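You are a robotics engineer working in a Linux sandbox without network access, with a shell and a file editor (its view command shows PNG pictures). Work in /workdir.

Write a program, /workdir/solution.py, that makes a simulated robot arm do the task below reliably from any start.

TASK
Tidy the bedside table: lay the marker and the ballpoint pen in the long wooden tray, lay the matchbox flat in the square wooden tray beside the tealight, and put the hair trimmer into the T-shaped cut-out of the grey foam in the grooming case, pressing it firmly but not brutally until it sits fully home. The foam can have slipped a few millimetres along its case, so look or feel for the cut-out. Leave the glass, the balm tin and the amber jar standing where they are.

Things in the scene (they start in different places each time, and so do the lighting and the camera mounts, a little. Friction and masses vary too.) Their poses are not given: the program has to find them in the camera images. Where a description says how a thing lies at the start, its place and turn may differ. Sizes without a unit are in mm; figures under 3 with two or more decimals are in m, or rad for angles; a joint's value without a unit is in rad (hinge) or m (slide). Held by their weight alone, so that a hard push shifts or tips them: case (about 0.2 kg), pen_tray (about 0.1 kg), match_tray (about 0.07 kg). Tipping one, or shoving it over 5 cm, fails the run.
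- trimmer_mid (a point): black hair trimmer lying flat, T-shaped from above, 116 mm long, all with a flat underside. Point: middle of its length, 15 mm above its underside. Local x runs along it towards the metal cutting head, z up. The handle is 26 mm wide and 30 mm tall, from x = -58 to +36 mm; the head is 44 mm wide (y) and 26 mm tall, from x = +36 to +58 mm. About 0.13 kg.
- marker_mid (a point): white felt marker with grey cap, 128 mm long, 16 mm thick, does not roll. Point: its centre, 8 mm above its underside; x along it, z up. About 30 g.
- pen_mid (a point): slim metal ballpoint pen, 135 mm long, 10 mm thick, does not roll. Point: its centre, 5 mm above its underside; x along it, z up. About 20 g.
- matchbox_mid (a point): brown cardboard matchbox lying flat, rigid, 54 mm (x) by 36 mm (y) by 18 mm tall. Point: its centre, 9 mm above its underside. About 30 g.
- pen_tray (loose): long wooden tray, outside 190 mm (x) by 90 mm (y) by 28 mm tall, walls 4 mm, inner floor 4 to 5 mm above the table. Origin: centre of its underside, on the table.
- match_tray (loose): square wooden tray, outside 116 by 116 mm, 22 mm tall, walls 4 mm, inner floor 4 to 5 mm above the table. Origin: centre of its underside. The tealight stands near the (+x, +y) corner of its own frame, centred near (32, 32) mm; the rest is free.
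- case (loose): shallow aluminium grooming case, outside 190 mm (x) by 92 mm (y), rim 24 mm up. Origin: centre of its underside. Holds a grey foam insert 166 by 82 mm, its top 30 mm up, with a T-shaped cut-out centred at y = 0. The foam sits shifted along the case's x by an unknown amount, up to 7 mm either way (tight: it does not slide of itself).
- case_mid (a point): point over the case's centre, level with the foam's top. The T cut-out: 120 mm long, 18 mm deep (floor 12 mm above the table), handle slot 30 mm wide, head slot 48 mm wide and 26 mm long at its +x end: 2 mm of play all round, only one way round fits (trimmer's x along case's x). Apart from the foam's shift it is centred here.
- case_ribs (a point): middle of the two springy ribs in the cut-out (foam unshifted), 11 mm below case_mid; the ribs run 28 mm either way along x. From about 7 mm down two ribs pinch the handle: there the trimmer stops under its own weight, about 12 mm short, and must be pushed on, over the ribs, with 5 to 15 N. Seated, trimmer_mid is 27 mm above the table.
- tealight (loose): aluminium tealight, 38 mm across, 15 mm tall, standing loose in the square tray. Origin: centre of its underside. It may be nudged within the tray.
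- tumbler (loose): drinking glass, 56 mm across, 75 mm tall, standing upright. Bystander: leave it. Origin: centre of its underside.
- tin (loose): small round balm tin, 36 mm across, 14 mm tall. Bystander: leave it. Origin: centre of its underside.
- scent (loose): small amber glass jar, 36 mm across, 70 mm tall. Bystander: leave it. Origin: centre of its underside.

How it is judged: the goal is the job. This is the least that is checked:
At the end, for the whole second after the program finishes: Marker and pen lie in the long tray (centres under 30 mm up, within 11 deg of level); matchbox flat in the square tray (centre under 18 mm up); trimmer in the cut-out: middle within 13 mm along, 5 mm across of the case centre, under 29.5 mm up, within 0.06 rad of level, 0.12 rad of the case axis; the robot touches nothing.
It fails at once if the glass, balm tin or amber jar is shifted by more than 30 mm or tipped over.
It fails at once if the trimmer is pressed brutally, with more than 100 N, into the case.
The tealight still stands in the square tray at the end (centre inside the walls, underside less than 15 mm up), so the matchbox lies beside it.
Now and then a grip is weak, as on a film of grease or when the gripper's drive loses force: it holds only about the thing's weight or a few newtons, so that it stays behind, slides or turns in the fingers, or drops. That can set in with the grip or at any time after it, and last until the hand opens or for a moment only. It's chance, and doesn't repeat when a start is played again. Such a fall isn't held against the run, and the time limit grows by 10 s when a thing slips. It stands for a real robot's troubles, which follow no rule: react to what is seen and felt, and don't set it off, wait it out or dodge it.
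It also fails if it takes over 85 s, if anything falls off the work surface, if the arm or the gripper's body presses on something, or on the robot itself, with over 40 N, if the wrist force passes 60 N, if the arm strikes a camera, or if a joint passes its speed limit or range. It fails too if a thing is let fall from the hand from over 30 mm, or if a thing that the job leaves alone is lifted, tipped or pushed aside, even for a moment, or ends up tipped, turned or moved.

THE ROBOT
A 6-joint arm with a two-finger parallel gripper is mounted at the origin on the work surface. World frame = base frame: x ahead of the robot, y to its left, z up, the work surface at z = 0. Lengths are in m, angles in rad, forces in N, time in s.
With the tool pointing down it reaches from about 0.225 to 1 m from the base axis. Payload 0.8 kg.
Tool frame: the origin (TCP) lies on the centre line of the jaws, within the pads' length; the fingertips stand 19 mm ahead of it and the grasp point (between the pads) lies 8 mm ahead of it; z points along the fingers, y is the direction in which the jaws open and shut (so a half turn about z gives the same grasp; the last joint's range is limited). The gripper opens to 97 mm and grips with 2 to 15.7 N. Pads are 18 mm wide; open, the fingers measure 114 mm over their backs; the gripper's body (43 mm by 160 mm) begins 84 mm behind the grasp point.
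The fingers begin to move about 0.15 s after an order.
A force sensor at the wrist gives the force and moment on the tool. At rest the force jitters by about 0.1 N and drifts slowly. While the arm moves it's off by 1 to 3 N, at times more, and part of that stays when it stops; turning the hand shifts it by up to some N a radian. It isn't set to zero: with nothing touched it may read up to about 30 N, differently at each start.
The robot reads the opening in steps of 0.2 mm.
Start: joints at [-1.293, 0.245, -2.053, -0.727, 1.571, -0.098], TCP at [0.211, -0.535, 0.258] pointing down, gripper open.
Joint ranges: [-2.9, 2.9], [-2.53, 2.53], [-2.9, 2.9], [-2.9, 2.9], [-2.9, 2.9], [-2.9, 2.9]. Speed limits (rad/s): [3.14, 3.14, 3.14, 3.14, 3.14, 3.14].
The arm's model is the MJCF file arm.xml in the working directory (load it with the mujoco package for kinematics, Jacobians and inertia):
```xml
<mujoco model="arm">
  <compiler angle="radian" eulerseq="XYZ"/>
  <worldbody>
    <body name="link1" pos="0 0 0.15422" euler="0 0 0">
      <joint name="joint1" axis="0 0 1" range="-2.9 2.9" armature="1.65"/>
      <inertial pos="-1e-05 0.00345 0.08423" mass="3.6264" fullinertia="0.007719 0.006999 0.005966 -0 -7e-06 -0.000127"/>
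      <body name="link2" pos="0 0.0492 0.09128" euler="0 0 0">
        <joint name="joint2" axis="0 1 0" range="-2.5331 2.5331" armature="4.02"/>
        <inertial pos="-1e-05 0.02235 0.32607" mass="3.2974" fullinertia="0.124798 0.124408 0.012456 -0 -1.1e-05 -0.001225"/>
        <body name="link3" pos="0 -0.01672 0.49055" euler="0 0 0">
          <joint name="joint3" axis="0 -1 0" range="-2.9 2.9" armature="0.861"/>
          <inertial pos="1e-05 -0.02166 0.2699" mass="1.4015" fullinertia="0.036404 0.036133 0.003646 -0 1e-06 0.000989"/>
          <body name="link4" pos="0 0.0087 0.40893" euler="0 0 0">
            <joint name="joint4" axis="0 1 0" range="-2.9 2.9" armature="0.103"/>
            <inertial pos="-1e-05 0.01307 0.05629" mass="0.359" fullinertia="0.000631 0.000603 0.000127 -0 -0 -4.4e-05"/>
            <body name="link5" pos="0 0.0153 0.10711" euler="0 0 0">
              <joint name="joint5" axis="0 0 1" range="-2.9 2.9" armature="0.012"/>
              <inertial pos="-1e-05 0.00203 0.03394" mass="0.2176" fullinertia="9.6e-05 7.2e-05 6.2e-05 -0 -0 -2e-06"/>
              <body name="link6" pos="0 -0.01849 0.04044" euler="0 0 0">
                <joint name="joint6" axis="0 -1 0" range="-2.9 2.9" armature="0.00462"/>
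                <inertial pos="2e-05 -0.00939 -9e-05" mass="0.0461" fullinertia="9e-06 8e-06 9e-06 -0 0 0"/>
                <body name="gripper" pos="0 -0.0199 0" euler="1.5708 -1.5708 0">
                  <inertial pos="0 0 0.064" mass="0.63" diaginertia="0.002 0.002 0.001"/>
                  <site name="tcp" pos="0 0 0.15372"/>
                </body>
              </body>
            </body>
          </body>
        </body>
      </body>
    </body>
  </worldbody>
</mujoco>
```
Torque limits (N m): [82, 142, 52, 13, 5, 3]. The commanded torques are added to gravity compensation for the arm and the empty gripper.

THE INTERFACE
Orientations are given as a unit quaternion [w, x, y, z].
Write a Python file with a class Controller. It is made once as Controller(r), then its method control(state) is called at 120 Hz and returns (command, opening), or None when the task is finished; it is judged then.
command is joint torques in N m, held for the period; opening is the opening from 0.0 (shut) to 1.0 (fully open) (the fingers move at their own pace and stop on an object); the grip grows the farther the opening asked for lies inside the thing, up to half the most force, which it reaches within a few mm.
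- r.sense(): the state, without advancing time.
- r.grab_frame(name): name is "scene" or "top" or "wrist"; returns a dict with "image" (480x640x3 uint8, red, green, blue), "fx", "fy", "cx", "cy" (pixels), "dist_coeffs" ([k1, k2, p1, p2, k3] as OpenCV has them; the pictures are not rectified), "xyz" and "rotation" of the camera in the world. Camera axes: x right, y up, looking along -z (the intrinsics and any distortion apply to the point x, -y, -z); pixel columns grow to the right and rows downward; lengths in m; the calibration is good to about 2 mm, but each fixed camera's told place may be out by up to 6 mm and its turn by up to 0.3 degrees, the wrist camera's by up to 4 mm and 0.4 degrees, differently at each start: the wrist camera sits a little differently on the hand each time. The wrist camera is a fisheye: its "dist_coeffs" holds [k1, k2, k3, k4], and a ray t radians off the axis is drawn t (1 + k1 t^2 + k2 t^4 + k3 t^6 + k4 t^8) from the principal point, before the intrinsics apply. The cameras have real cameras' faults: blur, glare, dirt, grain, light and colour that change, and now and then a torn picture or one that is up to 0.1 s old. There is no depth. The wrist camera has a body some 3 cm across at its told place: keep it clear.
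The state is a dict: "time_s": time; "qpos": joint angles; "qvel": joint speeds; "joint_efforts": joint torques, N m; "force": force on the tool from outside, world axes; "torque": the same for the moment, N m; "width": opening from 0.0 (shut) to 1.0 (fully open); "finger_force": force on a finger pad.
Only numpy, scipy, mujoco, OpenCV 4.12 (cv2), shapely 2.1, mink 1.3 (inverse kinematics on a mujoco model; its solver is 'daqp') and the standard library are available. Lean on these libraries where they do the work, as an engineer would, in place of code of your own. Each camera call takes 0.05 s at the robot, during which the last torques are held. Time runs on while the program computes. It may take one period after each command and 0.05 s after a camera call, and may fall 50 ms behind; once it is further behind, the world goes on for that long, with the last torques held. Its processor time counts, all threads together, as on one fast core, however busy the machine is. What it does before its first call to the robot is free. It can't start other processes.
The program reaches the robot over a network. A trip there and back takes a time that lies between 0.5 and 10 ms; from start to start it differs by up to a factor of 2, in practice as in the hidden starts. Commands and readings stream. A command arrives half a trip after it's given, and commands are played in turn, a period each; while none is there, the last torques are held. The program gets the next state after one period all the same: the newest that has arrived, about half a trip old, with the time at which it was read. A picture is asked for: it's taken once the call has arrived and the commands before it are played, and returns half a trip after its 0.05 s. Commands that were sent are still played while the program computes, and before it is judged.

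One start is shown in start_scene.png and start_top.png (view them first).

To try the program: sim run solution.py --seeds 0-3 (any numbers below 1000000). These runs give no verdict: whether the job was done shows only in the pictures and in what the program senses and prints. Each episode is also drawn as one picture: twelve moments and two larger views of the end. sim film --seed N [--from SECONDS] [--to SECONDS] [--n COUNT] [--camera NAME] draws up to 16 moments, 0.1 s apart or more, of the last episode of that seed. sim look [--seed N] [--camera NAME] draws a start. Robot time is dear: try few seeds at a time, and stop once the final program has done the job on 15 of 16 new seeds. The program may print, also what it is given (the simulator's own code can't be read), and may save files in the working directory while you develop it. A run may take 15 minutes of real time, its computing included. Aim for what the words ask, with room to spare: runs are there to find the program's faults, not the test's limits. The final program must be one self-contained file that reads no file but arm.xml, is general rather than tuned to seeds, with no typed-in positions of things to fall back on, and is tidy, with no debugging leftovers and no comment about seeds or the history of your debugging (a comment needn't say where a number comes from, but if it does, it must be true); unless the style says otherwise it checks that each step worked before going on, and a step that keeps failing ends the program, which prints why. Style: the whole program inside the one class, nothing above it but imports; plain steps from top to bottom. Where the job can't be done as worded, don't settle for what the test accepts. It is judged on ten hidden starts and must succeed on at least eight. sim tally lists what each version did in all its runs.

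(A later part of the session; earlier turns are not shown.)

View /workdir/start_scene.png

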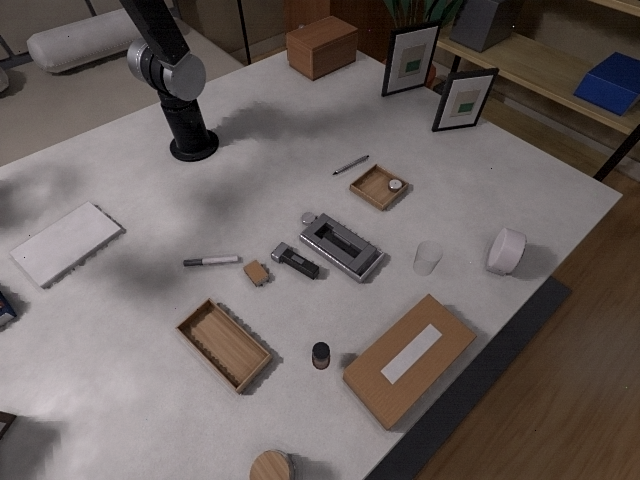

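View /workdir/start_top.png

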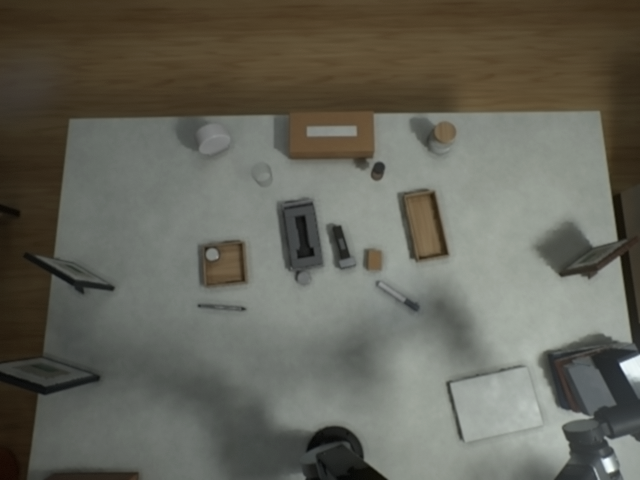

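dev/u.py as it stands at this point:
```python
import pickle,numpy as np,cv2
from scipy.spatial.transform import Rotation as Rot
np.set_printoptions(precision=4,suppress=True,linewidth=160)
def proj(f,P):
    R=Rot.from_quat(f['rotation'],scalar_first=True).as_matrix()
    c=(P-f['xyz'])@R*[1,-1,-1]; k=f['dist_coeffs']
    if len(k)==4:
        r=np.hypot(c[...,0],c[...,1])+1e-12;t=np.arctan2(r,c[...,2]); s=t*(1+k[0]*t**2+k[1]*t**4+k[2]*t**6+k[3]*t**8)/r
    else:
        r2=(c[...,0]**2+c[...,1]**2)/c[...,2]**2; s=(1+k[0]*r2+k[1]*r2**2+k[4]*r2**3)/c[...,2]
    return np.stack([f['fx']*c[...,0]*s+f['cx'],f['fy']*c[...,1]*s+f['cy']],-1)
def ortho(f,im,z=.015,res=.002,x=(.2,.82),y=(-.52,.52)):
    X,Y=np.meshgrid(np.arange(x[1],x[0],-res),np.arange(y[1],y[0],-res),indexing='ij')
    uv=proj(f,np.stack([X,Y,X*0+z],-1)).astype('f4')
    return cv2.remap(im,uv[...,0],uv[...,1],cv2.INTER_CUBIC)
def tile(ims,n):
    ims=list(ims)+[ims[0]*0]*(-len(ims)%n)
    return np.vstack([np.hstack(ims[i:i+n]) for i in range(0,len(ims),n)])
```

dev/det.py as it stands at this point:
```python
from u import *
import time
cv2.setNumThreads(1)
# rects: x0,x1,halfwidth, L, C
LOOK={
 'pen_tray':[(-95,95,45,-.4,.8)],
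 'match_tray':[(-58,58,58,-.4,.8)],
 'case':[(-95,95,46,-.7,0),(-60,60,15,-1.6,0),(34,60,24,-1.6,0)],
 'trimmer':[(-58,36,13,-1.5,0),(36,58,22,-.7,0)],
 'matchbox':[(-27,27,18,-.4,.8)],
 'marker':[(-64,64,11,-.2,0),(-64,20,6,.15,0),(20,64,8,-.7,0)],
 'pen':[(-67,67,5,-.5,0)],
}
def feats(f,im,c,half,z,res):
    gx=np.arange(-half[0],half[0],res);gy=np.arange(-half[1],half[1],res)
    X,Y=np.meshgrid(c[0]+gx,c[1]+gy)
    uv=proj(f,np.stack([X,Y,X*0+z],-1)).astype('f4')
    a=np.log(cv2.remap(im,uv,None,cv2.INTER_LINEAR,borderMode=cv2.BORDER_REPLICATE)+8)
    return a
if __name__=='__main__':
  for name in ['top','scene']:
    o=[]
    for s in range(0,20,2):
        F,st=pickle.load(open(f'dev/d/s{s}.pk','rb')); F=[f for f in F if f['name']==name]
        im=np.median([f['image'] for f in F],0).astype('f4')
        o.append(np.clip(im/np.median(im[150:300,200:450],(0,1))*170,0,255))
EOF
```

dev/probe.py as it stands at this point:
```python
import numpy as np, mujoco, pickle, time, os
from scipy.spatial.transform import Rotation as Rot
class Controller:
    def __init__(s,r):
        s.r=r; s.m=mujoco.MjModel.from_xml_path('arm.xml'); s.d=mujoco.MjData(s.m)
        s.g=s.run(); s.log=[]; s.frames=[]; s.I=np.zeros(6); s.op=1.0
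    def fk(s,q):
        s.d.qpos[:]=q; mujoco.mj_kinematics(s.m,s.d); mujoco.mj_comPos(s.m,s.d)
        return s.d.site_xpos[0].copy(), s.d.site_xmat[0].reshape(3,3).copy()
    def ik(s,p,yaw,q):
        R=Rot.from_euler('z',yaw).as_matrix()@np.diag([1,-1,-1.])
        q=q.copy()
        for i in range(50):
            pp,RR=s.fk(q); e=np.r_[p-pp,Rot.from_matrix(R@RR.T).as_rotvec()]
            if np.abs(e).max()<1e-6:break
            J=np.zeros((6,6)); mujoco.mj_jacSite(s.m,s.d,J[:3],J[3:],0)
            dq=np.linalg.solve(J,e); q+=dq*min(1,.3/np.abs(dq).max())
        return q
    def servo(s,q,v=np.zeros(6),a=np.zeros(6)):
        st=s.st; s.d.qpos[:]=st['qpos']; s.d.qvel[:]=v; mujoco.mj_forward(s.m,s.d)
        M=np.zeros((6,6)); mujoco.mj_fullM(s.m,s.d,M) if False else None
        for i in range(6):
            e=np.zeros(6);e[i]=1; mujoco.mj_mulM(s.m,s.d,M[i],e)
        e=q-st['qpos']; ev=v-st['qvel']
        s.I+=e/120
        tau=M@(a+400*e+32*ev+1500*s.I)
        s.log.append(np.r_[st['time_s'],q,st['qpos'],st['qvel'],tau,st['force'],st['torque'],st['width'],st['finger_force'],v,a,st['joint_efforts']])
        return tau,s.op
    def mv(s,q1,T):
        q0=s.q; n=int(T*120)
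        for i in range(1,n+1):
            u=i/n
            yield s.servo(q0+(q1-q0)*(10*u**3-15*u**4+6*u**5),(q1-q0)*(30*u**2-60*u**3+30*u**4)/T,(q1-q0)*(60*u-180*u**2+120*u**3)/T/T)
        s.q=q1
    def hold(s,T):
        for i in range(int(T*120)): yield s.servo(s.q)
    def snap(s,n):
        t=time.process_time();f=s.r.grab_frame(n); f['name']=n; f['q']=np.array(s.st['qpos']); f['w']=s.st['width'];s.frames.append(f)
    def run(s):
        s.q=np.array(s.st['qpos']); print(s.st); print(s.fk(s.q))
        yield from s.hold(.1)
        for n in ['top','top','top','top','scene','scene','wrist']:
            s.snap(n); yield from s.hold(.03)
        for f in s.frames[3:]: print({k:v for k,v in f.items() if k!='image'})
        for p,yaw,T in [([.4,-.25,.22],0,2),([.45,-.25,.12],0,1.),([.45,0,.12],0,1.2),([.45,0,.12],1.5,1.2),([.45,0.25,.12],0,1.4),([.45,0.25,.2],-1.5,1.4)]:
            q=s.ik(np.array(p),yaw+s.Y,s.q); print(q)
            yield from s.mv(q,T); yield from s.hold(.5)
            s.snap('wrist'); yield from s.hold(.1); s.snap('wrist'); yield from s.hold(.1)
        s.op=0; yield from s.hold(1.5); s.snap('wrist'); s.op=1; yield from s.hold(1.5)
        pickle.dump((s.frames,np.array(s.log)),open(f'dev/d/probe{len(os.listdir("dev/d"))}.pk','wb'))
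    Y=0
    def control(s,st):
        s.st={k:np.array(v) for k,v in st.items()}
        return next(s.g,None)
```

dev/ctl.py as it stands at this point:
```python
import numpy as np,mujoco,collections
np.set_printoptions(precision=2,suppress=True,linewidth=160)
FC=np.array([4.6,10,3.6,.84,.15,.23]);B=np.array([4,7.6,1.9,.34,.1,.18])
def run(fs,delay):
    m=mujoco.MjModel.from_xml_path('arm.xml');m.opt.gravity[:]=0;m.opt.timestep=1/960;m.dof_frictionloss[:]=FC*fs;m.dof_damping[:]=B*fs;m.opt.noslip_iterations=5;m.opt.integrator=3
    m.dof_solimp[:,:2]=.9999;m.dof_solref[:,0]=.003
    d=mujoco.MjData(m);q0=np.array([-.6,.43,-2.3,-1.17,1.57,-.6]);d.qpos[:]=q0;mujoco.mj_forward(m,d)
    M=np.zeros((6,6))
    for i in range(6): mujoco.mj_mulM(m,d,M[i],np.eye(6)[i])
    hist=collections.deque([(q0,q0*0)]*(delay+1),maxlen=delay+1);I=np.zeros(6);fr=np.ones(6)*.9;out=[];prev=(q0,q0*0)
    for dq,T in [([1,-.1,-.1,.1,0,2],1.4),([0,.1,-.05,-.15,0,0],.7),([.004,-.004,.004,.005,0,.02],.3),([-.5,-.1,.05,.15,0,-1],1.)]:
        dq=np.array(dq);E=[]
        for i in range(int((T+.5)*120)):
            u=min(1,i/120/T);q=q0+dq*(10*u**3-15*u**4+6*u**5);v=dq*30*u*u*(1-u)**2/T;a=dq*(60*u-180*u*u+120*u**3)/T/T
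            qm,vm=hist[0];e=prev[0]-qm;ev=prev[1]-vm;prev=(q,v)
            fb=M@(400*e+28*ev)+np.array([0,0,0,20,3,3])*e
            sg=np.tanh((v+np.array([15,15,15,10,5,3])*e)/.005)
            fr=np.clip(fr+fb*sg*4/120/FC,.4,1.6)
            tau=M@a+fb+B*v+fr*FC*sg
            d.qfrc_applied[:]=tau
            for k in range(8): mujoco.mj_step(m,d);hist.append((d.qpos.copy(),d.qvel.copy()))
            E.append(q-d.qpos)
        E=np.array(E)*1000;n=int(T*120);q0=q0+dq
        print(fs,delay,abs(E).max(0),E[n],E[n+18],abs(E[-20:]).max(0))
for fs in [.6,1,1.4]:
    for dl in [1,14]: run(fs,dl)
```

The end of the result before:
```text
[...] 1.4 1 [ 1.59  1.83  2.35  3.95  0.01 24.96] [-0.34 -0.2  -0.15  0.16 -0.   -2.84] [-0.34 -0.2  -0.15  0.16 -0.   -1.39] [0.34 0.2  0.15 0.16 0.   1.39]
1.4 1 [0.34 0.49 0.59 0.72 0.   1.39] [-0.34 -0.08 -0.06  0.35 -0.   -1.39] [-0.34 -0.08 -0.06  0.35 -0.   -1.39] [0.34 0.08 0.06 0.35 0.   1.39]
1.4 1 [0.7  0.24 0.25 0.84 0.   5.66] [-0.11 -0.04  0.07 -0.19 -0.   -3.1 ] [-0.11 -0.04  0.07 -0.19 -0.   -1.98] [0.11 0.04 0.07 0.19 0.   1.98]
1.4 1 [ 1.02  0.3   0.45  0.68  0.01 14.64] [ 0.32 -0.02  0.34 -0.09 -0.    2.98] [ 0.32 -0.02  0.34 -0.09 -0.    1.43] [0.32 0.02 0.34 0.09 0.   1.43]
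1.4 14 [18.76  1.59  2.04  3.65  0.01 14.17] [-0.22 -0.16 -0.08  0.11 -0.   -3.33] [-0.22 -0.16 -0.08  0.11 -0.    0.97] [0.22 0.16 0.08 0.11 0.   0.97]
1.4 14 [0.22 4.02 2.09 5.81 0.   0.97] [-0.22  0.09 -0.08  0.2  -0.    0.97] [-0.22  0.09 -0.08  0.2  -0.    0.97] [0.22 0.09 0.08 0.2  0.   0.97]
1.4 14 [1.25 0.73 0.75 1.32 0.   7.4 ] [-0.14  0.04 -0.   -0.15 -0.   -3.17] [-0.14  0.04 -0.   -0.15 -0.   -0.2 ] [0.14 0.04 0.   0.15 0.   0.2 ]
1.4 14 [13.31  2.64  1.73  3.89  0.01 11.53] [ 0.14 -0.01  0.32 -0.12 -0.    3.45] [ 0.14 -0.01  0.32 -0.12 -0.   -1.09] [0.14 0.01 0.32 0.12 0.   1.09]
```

```bash
cd /workdir; cat > dev/det.py <<'E'
from u import *
import time,sys
cv2.setNumThreads(1)
# rects: x0,x1,halfwidth, (L, C, E)
LOOK={
 'pen_tray':(20,[(-95,95,45,(-.3,.8,0))]),
 'match_tray':(15,[(-58,58,58,(-.3,.8,0))]),
 'case':(28,[(-95,95,46,(-.7,0,0)),(-60,60,15,(-1.6,0,0)),(34,60,24,(-1.6,0,0))]),
 'trimmer':(25,[(-58,36,14,(-1.5,0,0)),(36,58,23,(-.8,0,0))]),
 'matchbox':(15,[(-27,27,18,(-.3,.8,0))]),
 'marker':(10,[(-64,20,10,(0,0,.3)),(20,64,9,(-.5,0,.3))]),
 'pen':(6,[(-67,67,8,(-.2,0,.4))]),
}
def maps(f,im,c,half,z,res):
    X,Y=np.meshgrid(c[0]+np.arange(-half[0],half[0],res),c[1]+np.arange(-half[1],half[1],res))
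    uv=proj(f,np.stack([X,Y,X*0+z],-1)).astype('f4')
    a=cv2.remap(im,uv,None,cv2.INTER_LINEAR,borderMode=cv2.BORDER_REPLICATE)+8
    L=np.log(a.mean(2));C=np.log(a[...,0]/a[...,2])
    return L,C,X,Y
def template(name,res):
    rects=LOOK[name][1]; hx=max(r[1] for r in rects)+14; hy=max(r[2] for r in rects)+14
    nx=int(hx/res/1000)*2+1;ny=int(hy/res/1000)*2+1
    x=np.abs((np.arange(nx)-nx//2)*res*1000*1)*np.sign(np.arange(nx)-nx//2);y=(np.arange(ny)-ny//2)[:,None]*res*1000
    T=np.zeros((ny,nx,3),'f4')
    for x0,x1,h,v in rects:
        w=(np.clip(np.minimum(x-x0,x1-x)/res/1000+.5,0,1)*np.clip((h-abs(y))/res/1000+.5,0,1))[...,None]
        T=T*(1-w)+w*v
    return (T-T.mean((0,1))).astype('f4')
def find(name,f,im,taken,res=.003):
    L,C,X,Y=maps(f,im,(.5,0),(.33,.56),LOOK[name][0]/1000,res)
    T=template(name,res);h,w=L.shape;best=[]
    ok=np.ones(L.shape,'u1');ok[(abs(X-.49)>.26)|(abs(Y)>.5)]=0
    for n,(x,y,a) in taken.items():
        r=LOOK[n][1];hx=max(q[1] for q in r)/1000+.008;hy=max(q[2] for q in r)/1000+.008
        u=(X-x)*np.cos(a)+(Y-y)*np.sin(a);v=-(X-x)*np.sin(a)+(Y-y)*np.cos(a)
        ok[(abs(u)<hx)&(abs(v)<hy)]=0
    gx,gy=np.gradient(L)[::-1]
    for a in np.arange(0,np.pi,np.pi/24):
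        c,s=np.cos(a),np.sin(a);W=int(w*abs(c)+h*abs(s));H=int(w*abs(s)+h*abs(c))
        A=np.array([[c,-s,0],[s,c,0]]);A[:,2]=np.array([w/2,h/2])-A[:,:2]@[W/2,H/2]
        wp=lambda I,b=cv2.BORDER_REPLICATE:cv2.warpAffine(I,A,(W,H),flags=cv2.INTER_LINEAR|cv2.WARP_INVERSE_MAP,borderMode=b)
        l=wp(L);E=cv2.blur(np.abs(cv2.blur(cv2.Sobel(l,-1,0,1,ksize=1),(5,1))),(1,3))*(1. if T[...,2].any() else 0)
        I=np.dstack([l,wp(C),E]);k=T.shape[1::-1]
        var=(cv2.blur(I*I,k)-cv2.blur(I,k)**2).sum(2)
        den=np.sqrt((var+.15*T.var((0,1)).sum())*T.size/3*(T*T).sum())
        o=wp(ok,cv2.BORDER_CONSTANT)
        for fl in [0,1]:
            t=T[::-1,::-1] if fl else T
            S=sum(cv2.filter2D(I[...,i],-1,t[...,i]) for i in range(3) if T[...,i].any())/den*o
            _,m,_,p=cv2.minMaxLoc(S);p=A@[*p,1]
            best.append((m,X[0,0]+p[0]*res,Y[0,0]+p[1]*res,a+fl*np.pi))
    best=np.array(sorted(best)[::-1]);far=best[np.hypot(*(best[:,1:3]-best[0,1:3]).T)>.05]
    return best[0],far[0,0] if len(far) else 0
if __name__=='__main__':
  name=sys.argv[1];o=[]
  for s in range(20):
        F,st=pickle.load(open(f'dev/d/s{s}.pk','rb')); F=[f for f in F if f['name']==name]
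        im=np.median([f['image'] for f in F],0).astype('f4');taken={};t=time.time();txt=''
        a=ortho(F[0],im);a=np.clip(a/np.median(a,(0,1))*170,0,255).astype('u1')[...,::-1].copy()
        for n,col in zip(LOOK,[(255,0,0)]*3+[(0,0,255),(0,255,0),(255,0,255),(255,255,0)]):
            b,sec=find(n,F[0],im,taken);taken[n]=b[1:];txt+=f' {n[:5]} {b[0]:.2f}/{sec:.2f}'
            for x0,x1,h,_ in LOOK[n][1]:
                P=np.array([[x0,h],[x1,h],[x1,-h],[x0,-h]])/1000@[[np.cos(b[3]),np.sin(b[3])],[-np.sin(b[3]),np.cos(b[3])]]+b[1:3]
                cv2.polylines(a,[(np.c_[.52-P[:,1],.82-P[:,0]]/.002).round().astype(int)],True,col)
        print(s,txt,'%.1f'%(time.time()-t));o.append(a)
  cv2.imwrite(f'm_{name}.png',tile(o,4))
E
python dev/det.py top > t.txt & python dev/det.py scene; wait; cat t.txt
```

View /workdir/m_top.png

```text
0  pen_t 0.42/0.39 match 0.46/0.00 case 0.69/0.60 trimm 0.71/0.44 match 0.55/0.00 marke 0.57/0.54 pen 0.57/0.36 6.5
1  pen_t 0.42/0.34 match 0.48/0.00 case 0.75/0.60 trimm 0.68/0.62 match 0.66/0.00 marke 0.60/0.57 pen 0.57/0.35 6.6
2  pen_t 0.48/0.38 match 0.49/0.00 case 0.70/0.68 trimm 0.60/0.56 match 0.64/0.64 marke 0.53/0.52 pen 0.52/0.38 6.3
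3  pen_t 0.39/0.36 match 0.46/0.00 case 0.66/0.58 trimm 0.54/0.51 match 0.59/0.53 marke 0.57/0.56 pen 0.51/0.46 6.4
4  pen_t 0.43/0.34 match 0.43/0.00 case 0.72/0.69 trimm 0.56/0.49 match 0.54/0.00 marke 0.56/0.54 pen 0.54/0.34 6.4
5  pen_t 0.47/0.36 match 0.46/0.00 case 0.70/0.47 trimm 0.64/0.63 match 0.49/0.00 marke 0.63/0.57 pen 0.52/0.43 6.4
6  pen_t 0.61/0.35 match 0.51/0.00 case 0.68/0.67 trimm 0.50/0.47 match 0.73/0.00 marke 0.53/0.52 pen 0.53/0.42 5.4
7  pen_t 0.51/0.42 match 0.49/0.00 case 0.70/0.64 trimm 0.57/0.53 match 0.53/0.00 marke 0.64/0.58 pen 0.58/0.34 5.8
8  pen_t 0.44/0.34 match 0.46/0.00 case 0.73/0.58 trimm 0.64/0.53 match 0.54/0.00 marke 0.57/0.54 pen 0.47/0.44 6.4
9  pen_t 0.48/0.38 match 0.38/0.00 case 0.67/0.62 trimm 0.64/0.57 match 0.48/0.40 marke 0.62/0.59 pen 0.60/0.40 6.5
10  pen_t 0.47/0.41 match 0.49/0.00 case 0.72/0.64 trimm 0.67/0.56 match 0.62/0.00 marke 0.61/0.59 pen 0.67/0.39 5.8
11  pen_t 0.36/0.35 match 0.44/0.00 case 0.72/0.67 trimm 0.61/0.56 match 0.53/0.00 marke 0.66/0.60 pen 0.51/0.38 6.1
12  pen_t 0.43/0.33 match 0.45/0.00 case 0.72/0.59 trimm 0.64/0.55 match 0.64/0.00 marke 0.55/0.52 pen 0.55/0.36 6.0
13  pen_t 0.48/0.38 match 0.47/0.00 case 0.66/0.60 trimm 0.60/0.51 match 0.55/0.00 marke 0.60/0.54 pen 0.55/0.45 5.4
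14  pen_t 0.43/0.37 match 0.41/0.00 case 0.75/0.71 trimm 0.65/0.49 match 0.58/0.00 marke 0.54/0.54 pen 0.57/0.38 7.0
15  pen_t 0.41/0.34 match 0.48/0.00 case 0.74/0.60 trimm 0.63/0.60 match 0.61/0.00 marke 0.66/0.57 pen 0.64/0.43 7.5
16  pen_t 0.44/0.29 match 0.23/0.23 case 0.66/0.59 trimm 0.54/0.53 match 0.58/0.00 marke 0.58/0.57 pen 0.40/0.33 7.1
17  pen_t 0.49/0.37 match 0.53/0.00 case 0.73/0.68 trimm 0.66/0.56 match 0.57/0.00 marke 0.60/0.55 pen 0.52/0.41 5.9
18  pen_t 0.39/0.35 match 0.44/0.00 case 0.71/0.67 trimm 0.63/0.61 match 0.61/0.00 marke 0.56/0.52 pen 0.37/0.36 6.1
19  pen_t 0.41/0.41 match 0.47/0.00 case 0.74/0.60 trimm 0.68/0.47 match 0.56/0.00 marke 0.62/0.61 pen 0.63/0.47 6.1
0  pen_t 0.50/0.36 match 0.39/0.00 case 0.63/0.40 trimm 0.52/0.43 match 0.54/0.00 marke 0.61/0.58 pen 0.50/0.34 6.5
1  pen_t 0.54/0.38 match 0.55/0.00 case 0.80/0.64 trimm 0.67/0.48 match 0.71/0.00 marke 0.60/0.55 pen 0.63/0.26 6.5
2  pen_t 0.54/0.34 match 0.45/0.00 case 0.79/0.66 trimm 0.74/0.59 match 0.62/0.00 marke 0.68/0.59 pen 0.57/0.29 6.8
3  pen_t 0.44/0.35 match 0.43/0.00 case 0.74/0.62 trimm 0.56/0.52 match 0.66/0.00 marke 0.59/0.58 pen 0.56/0.39 6.4
4  pen_t 0.51/0.38 match 0.47/0.00 case 0.77/0.68 trimm 0.75/0.55 match 0.61/0.55 marke 0.58/0.54 pen 0.57/0.35 6.0
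5  pen_t 0.54/0.37 match 0.55/0.00 case 0.74/0.68 trimm 0.73/0.51 match 0.58/0.00 marke 0.62/0.57 pen 0.48/0.28 6.4
6  pen_t 0.58/0.33 match 0.46/0.00 case 0.69/0.69 trimm 0.76/0.59 match 0.68/0.00 marke 0.57/0.55 pen 0.51/0.45 6.6
7  pen_t 0.58/0.41 match 0.56/0.00 case 0.69/0.65 trimm 0.64/0.53 match 0.60/0.00 marke 0.64/0.60 pen 0.60/0.29 6.6
8  pen_t 0.35/0.34 match 0.40/0.39 case 0.79/0.58 trimm 0.64/0.61 match 0.61/0.00 marke 0.55/0.52 pen 0.57/0.46 6.3
9  pen_t 0.54/0.39 match 0.51/0.00 case 0.67/0.57 trimm 0.61/0.52 match 0.62/0.00 marke 0.59/0.56 pen 0.48/0.33 6.6
10  pen_t 0.54/0.40 match 0.55/0.00 case 0.68/0.60 trimm 0.69/0.52 match 0.60/0.00 marke 0.66/0.60 pen 0.53/0.27 6.7
11  pen_t 0.38/0.36 match 0.42/0.00 case 0.66/0.56 trimm 0.62/0.55 match 0.45/0.00 marke 0.66/0.59 pen 0.47/0.34 6.2
12  pen_t 0.52/0.36 match 0.54/0.00 case 0.75/0.61 trimm 0.64/0.51 match 0.68/0.00 marke 0.60/0.53 pen 0.57/0.26 6.1
13  pen_t 0.56/0.38 match 0.57/0.00 case 0.74/0.63 trimm 0.75/0.49 match 0.68/0.00 marke 0.67/0.52 pen 0.45/0.36 6.4
14  pen_t 0.44/0.40 match 0.57/0.00 case 0.69/0.66 trimm 0.76/0.50 match 0.66/0.00 marke 0.59/0.58 pen 0.32/0.28 6.2
15  pen_t 0.49/0.36 match 0.55/0.00 case 0.82/0.63 trimm 0.72/0.47 match 0.70/0.00 marke 0.68/0.56 pen 0.51/0.30 7.1
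16  pen_t 0.65/0.36 match 0.46/0.00 case 0.70/0.65 trimm 0.73/0.41 match 0.66/0.00 marke 0.60/0.54 pen 0.60/0.28 7.5
17  pen_t 0.38/0.35 match 0.50/0.00 case 0.78/0.67 trimm 0.72/0.54 match 0.67/0.00 marke 0.58/0.54 pen 0.58/0.32 7.5
18  pen_t 0.42/0.33 match 0.48/0.00 case 0.76/0.66 trimm 0.75/0.50 match 0.64/0.00 marke 0.66/0.61 pen 0.58/0.42 7.4
19  pen_t 0.40/0.38 match 0.57/0.00 case 0.76/0.66 trimm 0.77/0.56 match 0.56/0.00 marke 0.66/0.58 pen 0.63/0.26 6.1
```

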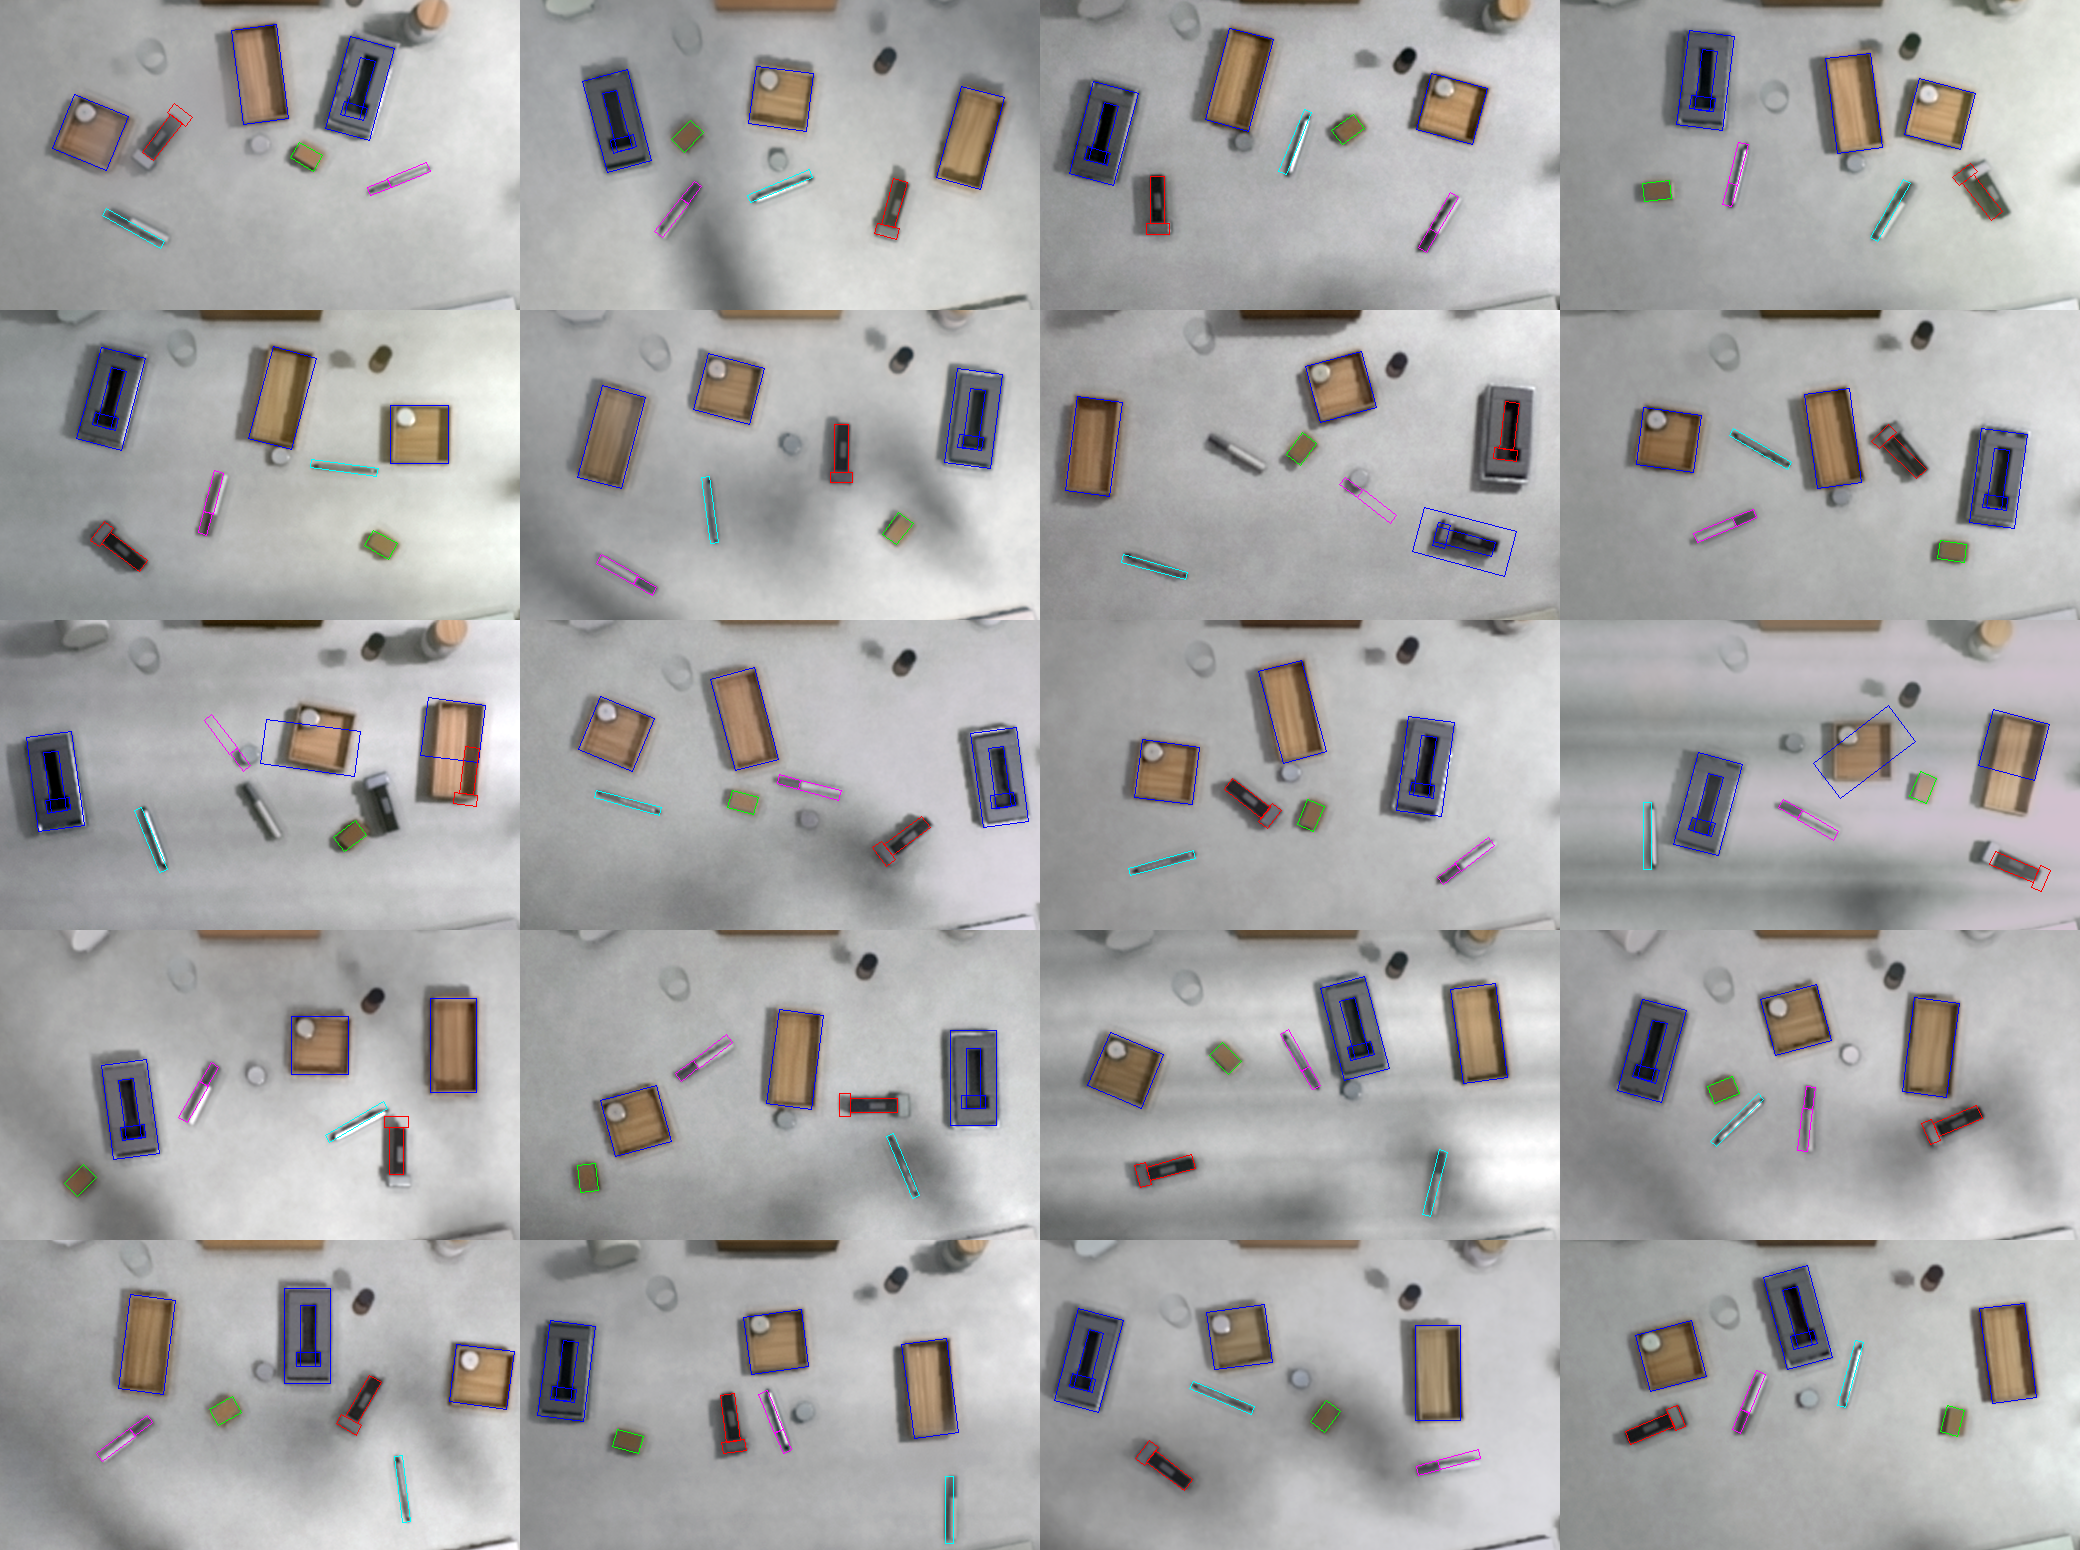

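```bash
cd /workdir; { echo "import pickle,numpy as np,cv2,time,mujoco"; sed -n '2,/^def ortho/p' dev/u.py | head -n -1; sed -n '3,/^if __name/p' dev/det.py | head -n -1; python - <<'E'
s=open('dev/probe.py').read()
s=s[s.index('class Controller'):s.index('    def run(s)')]
s=s.replace("""        e=q-st['qpos']; ev=v-st['qvel']
        s.I+=e/120
        tau=M@(a+400*e+32*ev+1500*s.I)
""","""        FC=np.array([4.6,10,3.6,.84,.15,.23]);B=np.array([4,7.6,1.9,.34,.1,.18])
        e=s.prev[0]-st['qpos']; ev=s.prev[1]-st['qvel']; s.prev=(q,v)
        fb=M@(400*e+28*ev)+np.array([0,0,0,20,3,3])*e
        sg=np.tanh((v+np.array([15,15,15,10,5,3])*e)/.005)
        s.fr=np.clip(s.fr+fb*sg*4/120/FC,.4,1.6)
        tau=M@a+fb+B*v+s.fr*FC*sg
""")
print(s+'''    def run(s):
        s.q=np.array(s.st['qpos']); s.prev=(s.q,s.q*0); s.fr=np.ones(6)*.9
        for i in range(3): s.snap('top'); yield from s.hold(.02)
        im=np.median([f['image'] for f in s.frames],0).astype('f4');taken={}
        for n in LOOK: taken[n]=find(n,s.frames[0],im,taken,.004)[0][1:]
        yield from s.mv(s.ik(np.array([.4,-.3,.18]),-.5,s.q),1.2)
        V=sorted([(taken[n][1],n,0) for n in taken]+[(taken['case'][1],'case',1.5)])
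        for _,n,dy in V:
            x,y,a=taken[n]; az=np.arctan2(y,x); a=(a-az+np.pi/2)%np.pi-np.pi/2+az+dy
            if dy: a-=3*(abs(a-az)>2)
            q=s.ik(np.array([x-.0785*np.cos(a),y-.0785*np.sin(a),.11]),a,s.q)
            yield from s.mv(q,max(.9,abs(q-s.q).max()*.8)); yield from s.hold(.2); s.op=.5
            e=s.fk(s.st['qpos'])[0]-s.fk(q)[0]; print(n,(e*1000).round(2),((q-s.st['qpos'])*1000).round(1),s.fr.round(2))
            for i in range(3): s.snap('wrist'); s.frames[-1]['obj']=n; yield from s.hold(.02)
        fn=f'dev/d/close_{time.time():.3f}.pk'; print(fn)
        pickle.dump((s.frames,np.array(s.log),taken),open(fn,'wb'))
    def control(s,st):
        s.st={k:np.array(v) for k,v in st.items()}
        return next(s.g,None)
''')
E
} > dev/close.py; sim run dev/close.py --seeds 1,2,5,9,15,16 | tee t.txt; grep -E "^seed.*ran|close_" t.txt| paste - - | awk '{print "mv "$6" dev/d/c"$2}' | sed 's/:$/.pk/' | sh
cat > dev/a3.py <<'E'
from u import *
o=[]
for s in [1,2,5,9,15,16]:
    F,L,T=pickle.load(open(f'dev/d/c{s}.pk','rb')); F=F[3:]
    G=sorted([F[i:i+3] for i in range(0,len(F),3)],key=lambda g:g[0]['obj'])
    for g in G:
        f=g[0];n=f['obj'];x,y,a=T[n];im=np.mean([k['image'] for k in g],0).astype('f4')
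        U,V=np.meshgrid(np.arange(.11,-.11,-.0007),np.arange(.08,-.08,-.0007),indexing='ij')
        z={'case':.03,'trimmer':.03,'pen':.005,'marker':.008}.get(n,.02)
        uv=proj(f,np.stack([x+U*np.cos(a)-V*np.sin(a),y+U*np.sin(a)+V*np.cos(a),U*0+z],-1)).astype('f4')
        r=cv2.remap(im,uv,None,cv2.INTER_CUBIC); o.append(np.clip(r/np.percentile(r,90)*220,0,255).astype('u1')[...,::-1])
cv2.imwrite('m.png',tile(o,8))
E
python dev/a3.py
```

View /workdir/m.png

```text
seed 1: ran (16.39 s, 2.42 s of it while the program computed)
  peaks (forces smoothed over 0.04 s; joint_speed as a share of its limit): {'wrist_N': 1.13, 'joint_speed': 0.75}
  printed:
    pen_tray [-0.19 -0.13 -0.02] [ 0.4  0.1  0.  -0.3 -0.  -0.5] [1.13 1.03 0.99 1.01 0.9  0.98]
    trimmer [-0.13  0.01 -0.03] [ 0.2  0.   0.3  0.2 -0.   0.3] [1.04 1.   1.03 1.01 0.9  1.  ]
    pen [-0.1  -0.01  0.13] [ 0.   0.4  0.4  0.3 -0.   2.4] [1.02 1.1  0.98 1.04 0.9  0.98]
    match_tray [0.02 0.04 0.07] [-0.1  0.1 -0.  -0.  -0.  -2.7] [1.03 1.03 0.99 1.   0.9  0.97]
    matchbox [-0.15 -0.05  0.11] [-0.   0.4  0.5  0.4 -0.   2.6] [1.03 1.25 1.14 1.17 0.9  0.97]
    marker [-0.03 -0.08 -0.02] [ 0.1 -0.   0.2  0.1 -0.   0.2] [1.02 1.02 1.01 1.01 0.9  1.  ]
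    case [0.01 0.1  0.08] [-0.1  0.1 -0.1 -0.1 -0.  -2.3] [1.04 1.03 1.   1.   0.9  0.97]
    case [-0.08  0.09  0.13] [-0.2  0.3  0.2  0.3 -0.  -2.4] [1.04 1.09 1.02 1.02 0.9  0.98]
    dev/d/close_1799217685.672.pk
seed 2: ran (16.77 s, 2.34 s of it while the program computed)
  peaks (forces smoothed over 0.04 s; joint_speed as a share of its limit): {'wrist_N': 1.49, 'joint_speed': 0.75}
  printed:
    match_tray [ 0.03 -0.05  0.11] [ 0.1  0.1  0.2  0.6 -0.   2.2] [1.04 1.05 1.   1.09 0.9  0.98]
    marker [-0.03  0.14 -0.07] [-0.2 -0.1  0.2  0.  -0.  -2.4] [1.01 1.01 1.   1.   0.9  0.98]
    matchbox [-0.16  0.17 -0.01] [-0.3  0.2  0.3 -0.1 -0.   2.7] [1.11 1.02 0.97 1.01 0.92 0.97]
    pen [-0.   -0.04 -0.06] [ 0.1 -0.1 -0.  -0.1 -0.  -1.3] [1.02 1.03 0.99 1.   0.91 0.98]
    pen_tray [0.02 0.01 0.06] [-0.   0.1 -0.  -0.  -0.   0.3] [1.04 1.03 1.   1.   0.92 1.  ]
    trimmer [-0.1  -0.17 -0.06] [ 0.2  0.   0.3  0.  -0.   0.5] [1.   1.02 1.06 0.99 0.91 0.99]
    case [ 0.11 -0.04  0.08] [ 0.1  0.1 -0.1 -0.1 -0.   0.8] [1.04 1.03 1.02 1.   0.91 0.98]
    case [-0.01  0.11 -0.2 ] [-0.2 -0.4 -0.4 -0.6 -0.  -2.4] [1.03 1.16 1.05 1.09 0.91 0.98]
    dev/d/close_1799217685.012.pk
seed 5: ran (16.72 s, 2.43 s of it while the program computed)
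  peaks (forces smoothed over 0.04 s; joint_speed as a share of its limit): {'wrist_N': 1.43, 'joint_speed': 0.75}
  printed:
    case [-0.12 -0.01 -0.05] [ 0.1  0.  -0.  -0.6 -0.  -0.7] [1.04 1.04 1.   1.14 0.9  0.98]
    case [0.14 0.19 0.08] [-0.3  0.2  0.1  0.1  0.  -2.6] [1.11 1.08 1.02 1.01 0.9  0.98]
    matchbox [-0.14 -0.08 -0.06] [ 0.4 -0.1  0.1 -0.  -0.   2.1] [1.1  1.01 0.99 1.   0.9  0.99]
    trimmer [-0.01  0.05  0.05] [-0.1  0.1  0.1 -0.  -0.  -0.9] [1.04 1.02 0.97 1.   0.9  0.98]
    match_tray [-0.15  0.11 -0.01] [-0.2  0.1  0.2 -0.1 -0.   1.8] [1.1  1.03 0.98 1.01 0.91 0.98]
    pen [-0.12 -0.08 -0.02] [ 0.1  0.   0.3  0.2 -0.  -0.7] [1.02 1.   1.04 1.01 0.91 0.98]
    marker [-0.04 -0.02 -0.14] [-0.  -0.4 -0.1 -0.2 -0.  -1.3] [1.02 1.1  0.98 1.01 0.91 0.98]
    pen_tray [-0.    0.11  0.09] [-0.2  0.1 -0.1 -0.1 -0.   2.6] [1.05 1.03 1.   0.99 0.91 0.98]
    dev/d/close_1799217684.663.pk
seed 9: ran (16.98 s, 2.48 s of it while the program computed)
  peaks (forces smoothed over 0.04 s; joint_speed as a share of its limit): {'wrist_N': 1.14, 'joint_speed': 0.75}
  printed:
    case [-0.03  0.09 -0.04] [-0.1  0.1  0.  -0.4 -0.  -1.6] [1.04 1.04 0.99 1.02 0.9  0.97]
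    case [ 0.01 -0.12 -0.18] [ 0.1 -0.4 -0.5 -0.7 -0.   2.4] [1.03 1.18 1.07 1.1  0.9  0.98]
    trimmer [-0.14  0.02 -0.01] [ 0.2  0.1  0.3  0.2 -0.  -0.9] [1.02 1.01 1.04 1.01 0.9  0.98]
    marker [-0.05 -0.06  0.12] [ 0.2  0.3  0.2  0.2  0.  -2.2] [1.03 1.07 0.99 1.01 0.9  0.99]
    pen_tray [-0.07 -0.01  0.08] [ 0.   0.2  0.2  0.2 -0.   2.6] [1.03 1.06 0.99 1.01 0.9  0.98]
    matchbox [-0.04  0.07 -0.04] [-0.1 -0.1  0.1  0.  -0.  -2.7] [1.02 1.02 0.99 1.   0.9  0.97]
    pen [-0.15 -0.    0.02] [-0.1  0.2  0.3  0.1 -0.   1.2] [1.05 1.03 0.97 1.01 0.91 0.98]
    match_tray [-0.02  0.13  0.07] [-0.2  0.1 -0.  -0.  -0.   0.3] [1.06 1.04 1.   1.   0.91 0.99]
    dev/d/close_1799217685.668.pk
seed 15: ran (16.15 s, 2.3 s of it while the program computed)
  peaks (forces smoothed over 0.04 s; joint_speed as a share of its limit): {'wrist_N': 1.38, 'joint_speed': 0.75}
  printed:
    trimmer [-0.01 -0.03  0.04] [ 0.1  0.1  0.   0.  -0.   1.8] [1.02 1.01 1.   1.01 0.9  0.97]
    pen_tray [-0.02 -0.04  0.06] [ 0.1  0.1  0.   0.  -0.  -2.3] [1.03 1.03 0.99 1.   0.9  0.97]
    marker [-0.17 -0.05 -0.05] [ 0.2  0.   0.3  0.1 -0.   0.8] [1.   1.01 1.05 1.   0.9  0.98]
    match_tray [ 0.03 -0.03  0.09] [ 0.1  0.1 -0.   0.  -0.   2.5] [1.04 1.04 1.   1.   0.9  0.98]
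    pen [-0.1  -0.14 -0.05] [ 0.2  0.   0.3  0.1 -0.  -0.6] [1.01 1.01 1.06 1.   0.9  0.99]
    matchbox [ 0.1  -0.12  0.08] [ 0.3  0.1 -0.   0.  -0.   1. ] [1.07 1.03 0.99 1.   0.9  0.98]
    case [ 0.03 -0.03  0.07] [ 0.1  0.1  0.   0.1 -0.  -1.9] [1.03 1.04 1.   1.   0.9  0.97]
    case [ 0.08  0.13 -0.11] [-0.2 -0.4 -0.5 -0.4  0.  -2.4] [1.03 1.26 1.1  1.2  0.9  0.98]
    dev/d/close_1799217711.741.pk
seed 16: ran (18.12 s, 2.15 s of it while the program computed)
  peaks (forces smoothed over 0.04 s; joint_speed as a share of its limit): {'wrist_N': 1.01, 'joint_speed': 0.75}
  printed:
    match_tray [ 0.01 -0.09  0.08] [ 0.1  0.1  0.1  0.4 -0.   2.3] [1.04 1.04 1.   1.06 0.9  0.97]
    pen [ 0.04  0.08 -0.07] [-0.2 -0.2 -0.  -0.1 -0.  -2.1] [1.02 1.02 0.98 1.01 0.9  0.99]
    trimmer [-0.1   0.11  0.02] [-0.1  0.2  0.3  0.  -0.   2.6] [1.04 1.02 0.96 1.01 0.91 0.97]
    case [-0.    0.01  0.06] [-0.   0.1  0.   0.  -0.  -0.8] [1.04 1.03 0.99 1.   0.91 0.98]
    case [0.02 0.14 0.11] [-0.2  0.2  0.2  0.2  0.  -2.5] [1.06 1.07 1.01 1.01 0.91 0.98]
    matchbox [ 0.04 -0.09 -0.15] [ 0.2 -0.3 -0.2 -0.4 -0.   1.6] [1.04 1.09 1.   1.03 0.91 0.99]
    pen_tray [ 0.03 -0.    0.06] [ 0.   0.1 -0.  -0.  -0.  -1.5] [1.03 1.03 1.   1.   0.91 0.98]
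    marker [-0.03 -0.07 -0.07] [ 0.1 -0.1  0.1 -0.1 -0.   2.6] [1.01 1.03 1.01 1.   0.9  0.97]
    dev/d/close_1799217714.010.pk
seed 1 drawn, picture: /workdir/pics/film_27_1.png
seed 2 drawn, picture: /workdir/pics/film_27_2.png
seed 5 drawn, picture: /workdir/pics/film_27_5.png
seed 9 drawn, picture: /workdir/pics/film_27_9.png
seed 15 drawn, picture: /workdir/pics/film_27_15.png
seed 16 drawn, picture: /workdir/pics/film_27_16.png
6 run
mv: cannot stat '2.42': No such file or directory
mv: cannot stat '2.34': No such file or directory
mv: cannot stat '2.43': No such file or directory
mv: cannot stat '2.48': No such file or directory
mv: cannot stat '2.3': No such file or directory
mv: cannot stat '2.15': No such file or directory
Traceback (most recent call last):
  File "/workdir/dev/a3.py", line 4, in <module>
    F,L,T=pickle.load(open(f'dev/d/c{s}.pk','rb')); F=F[3:]
                      ~~~~^^^^^^^^^^^^^^^^^^^^^^^
FileNotFoundError: [Errno 2] No such file or directory: 'dev/d/c1.pk'
```

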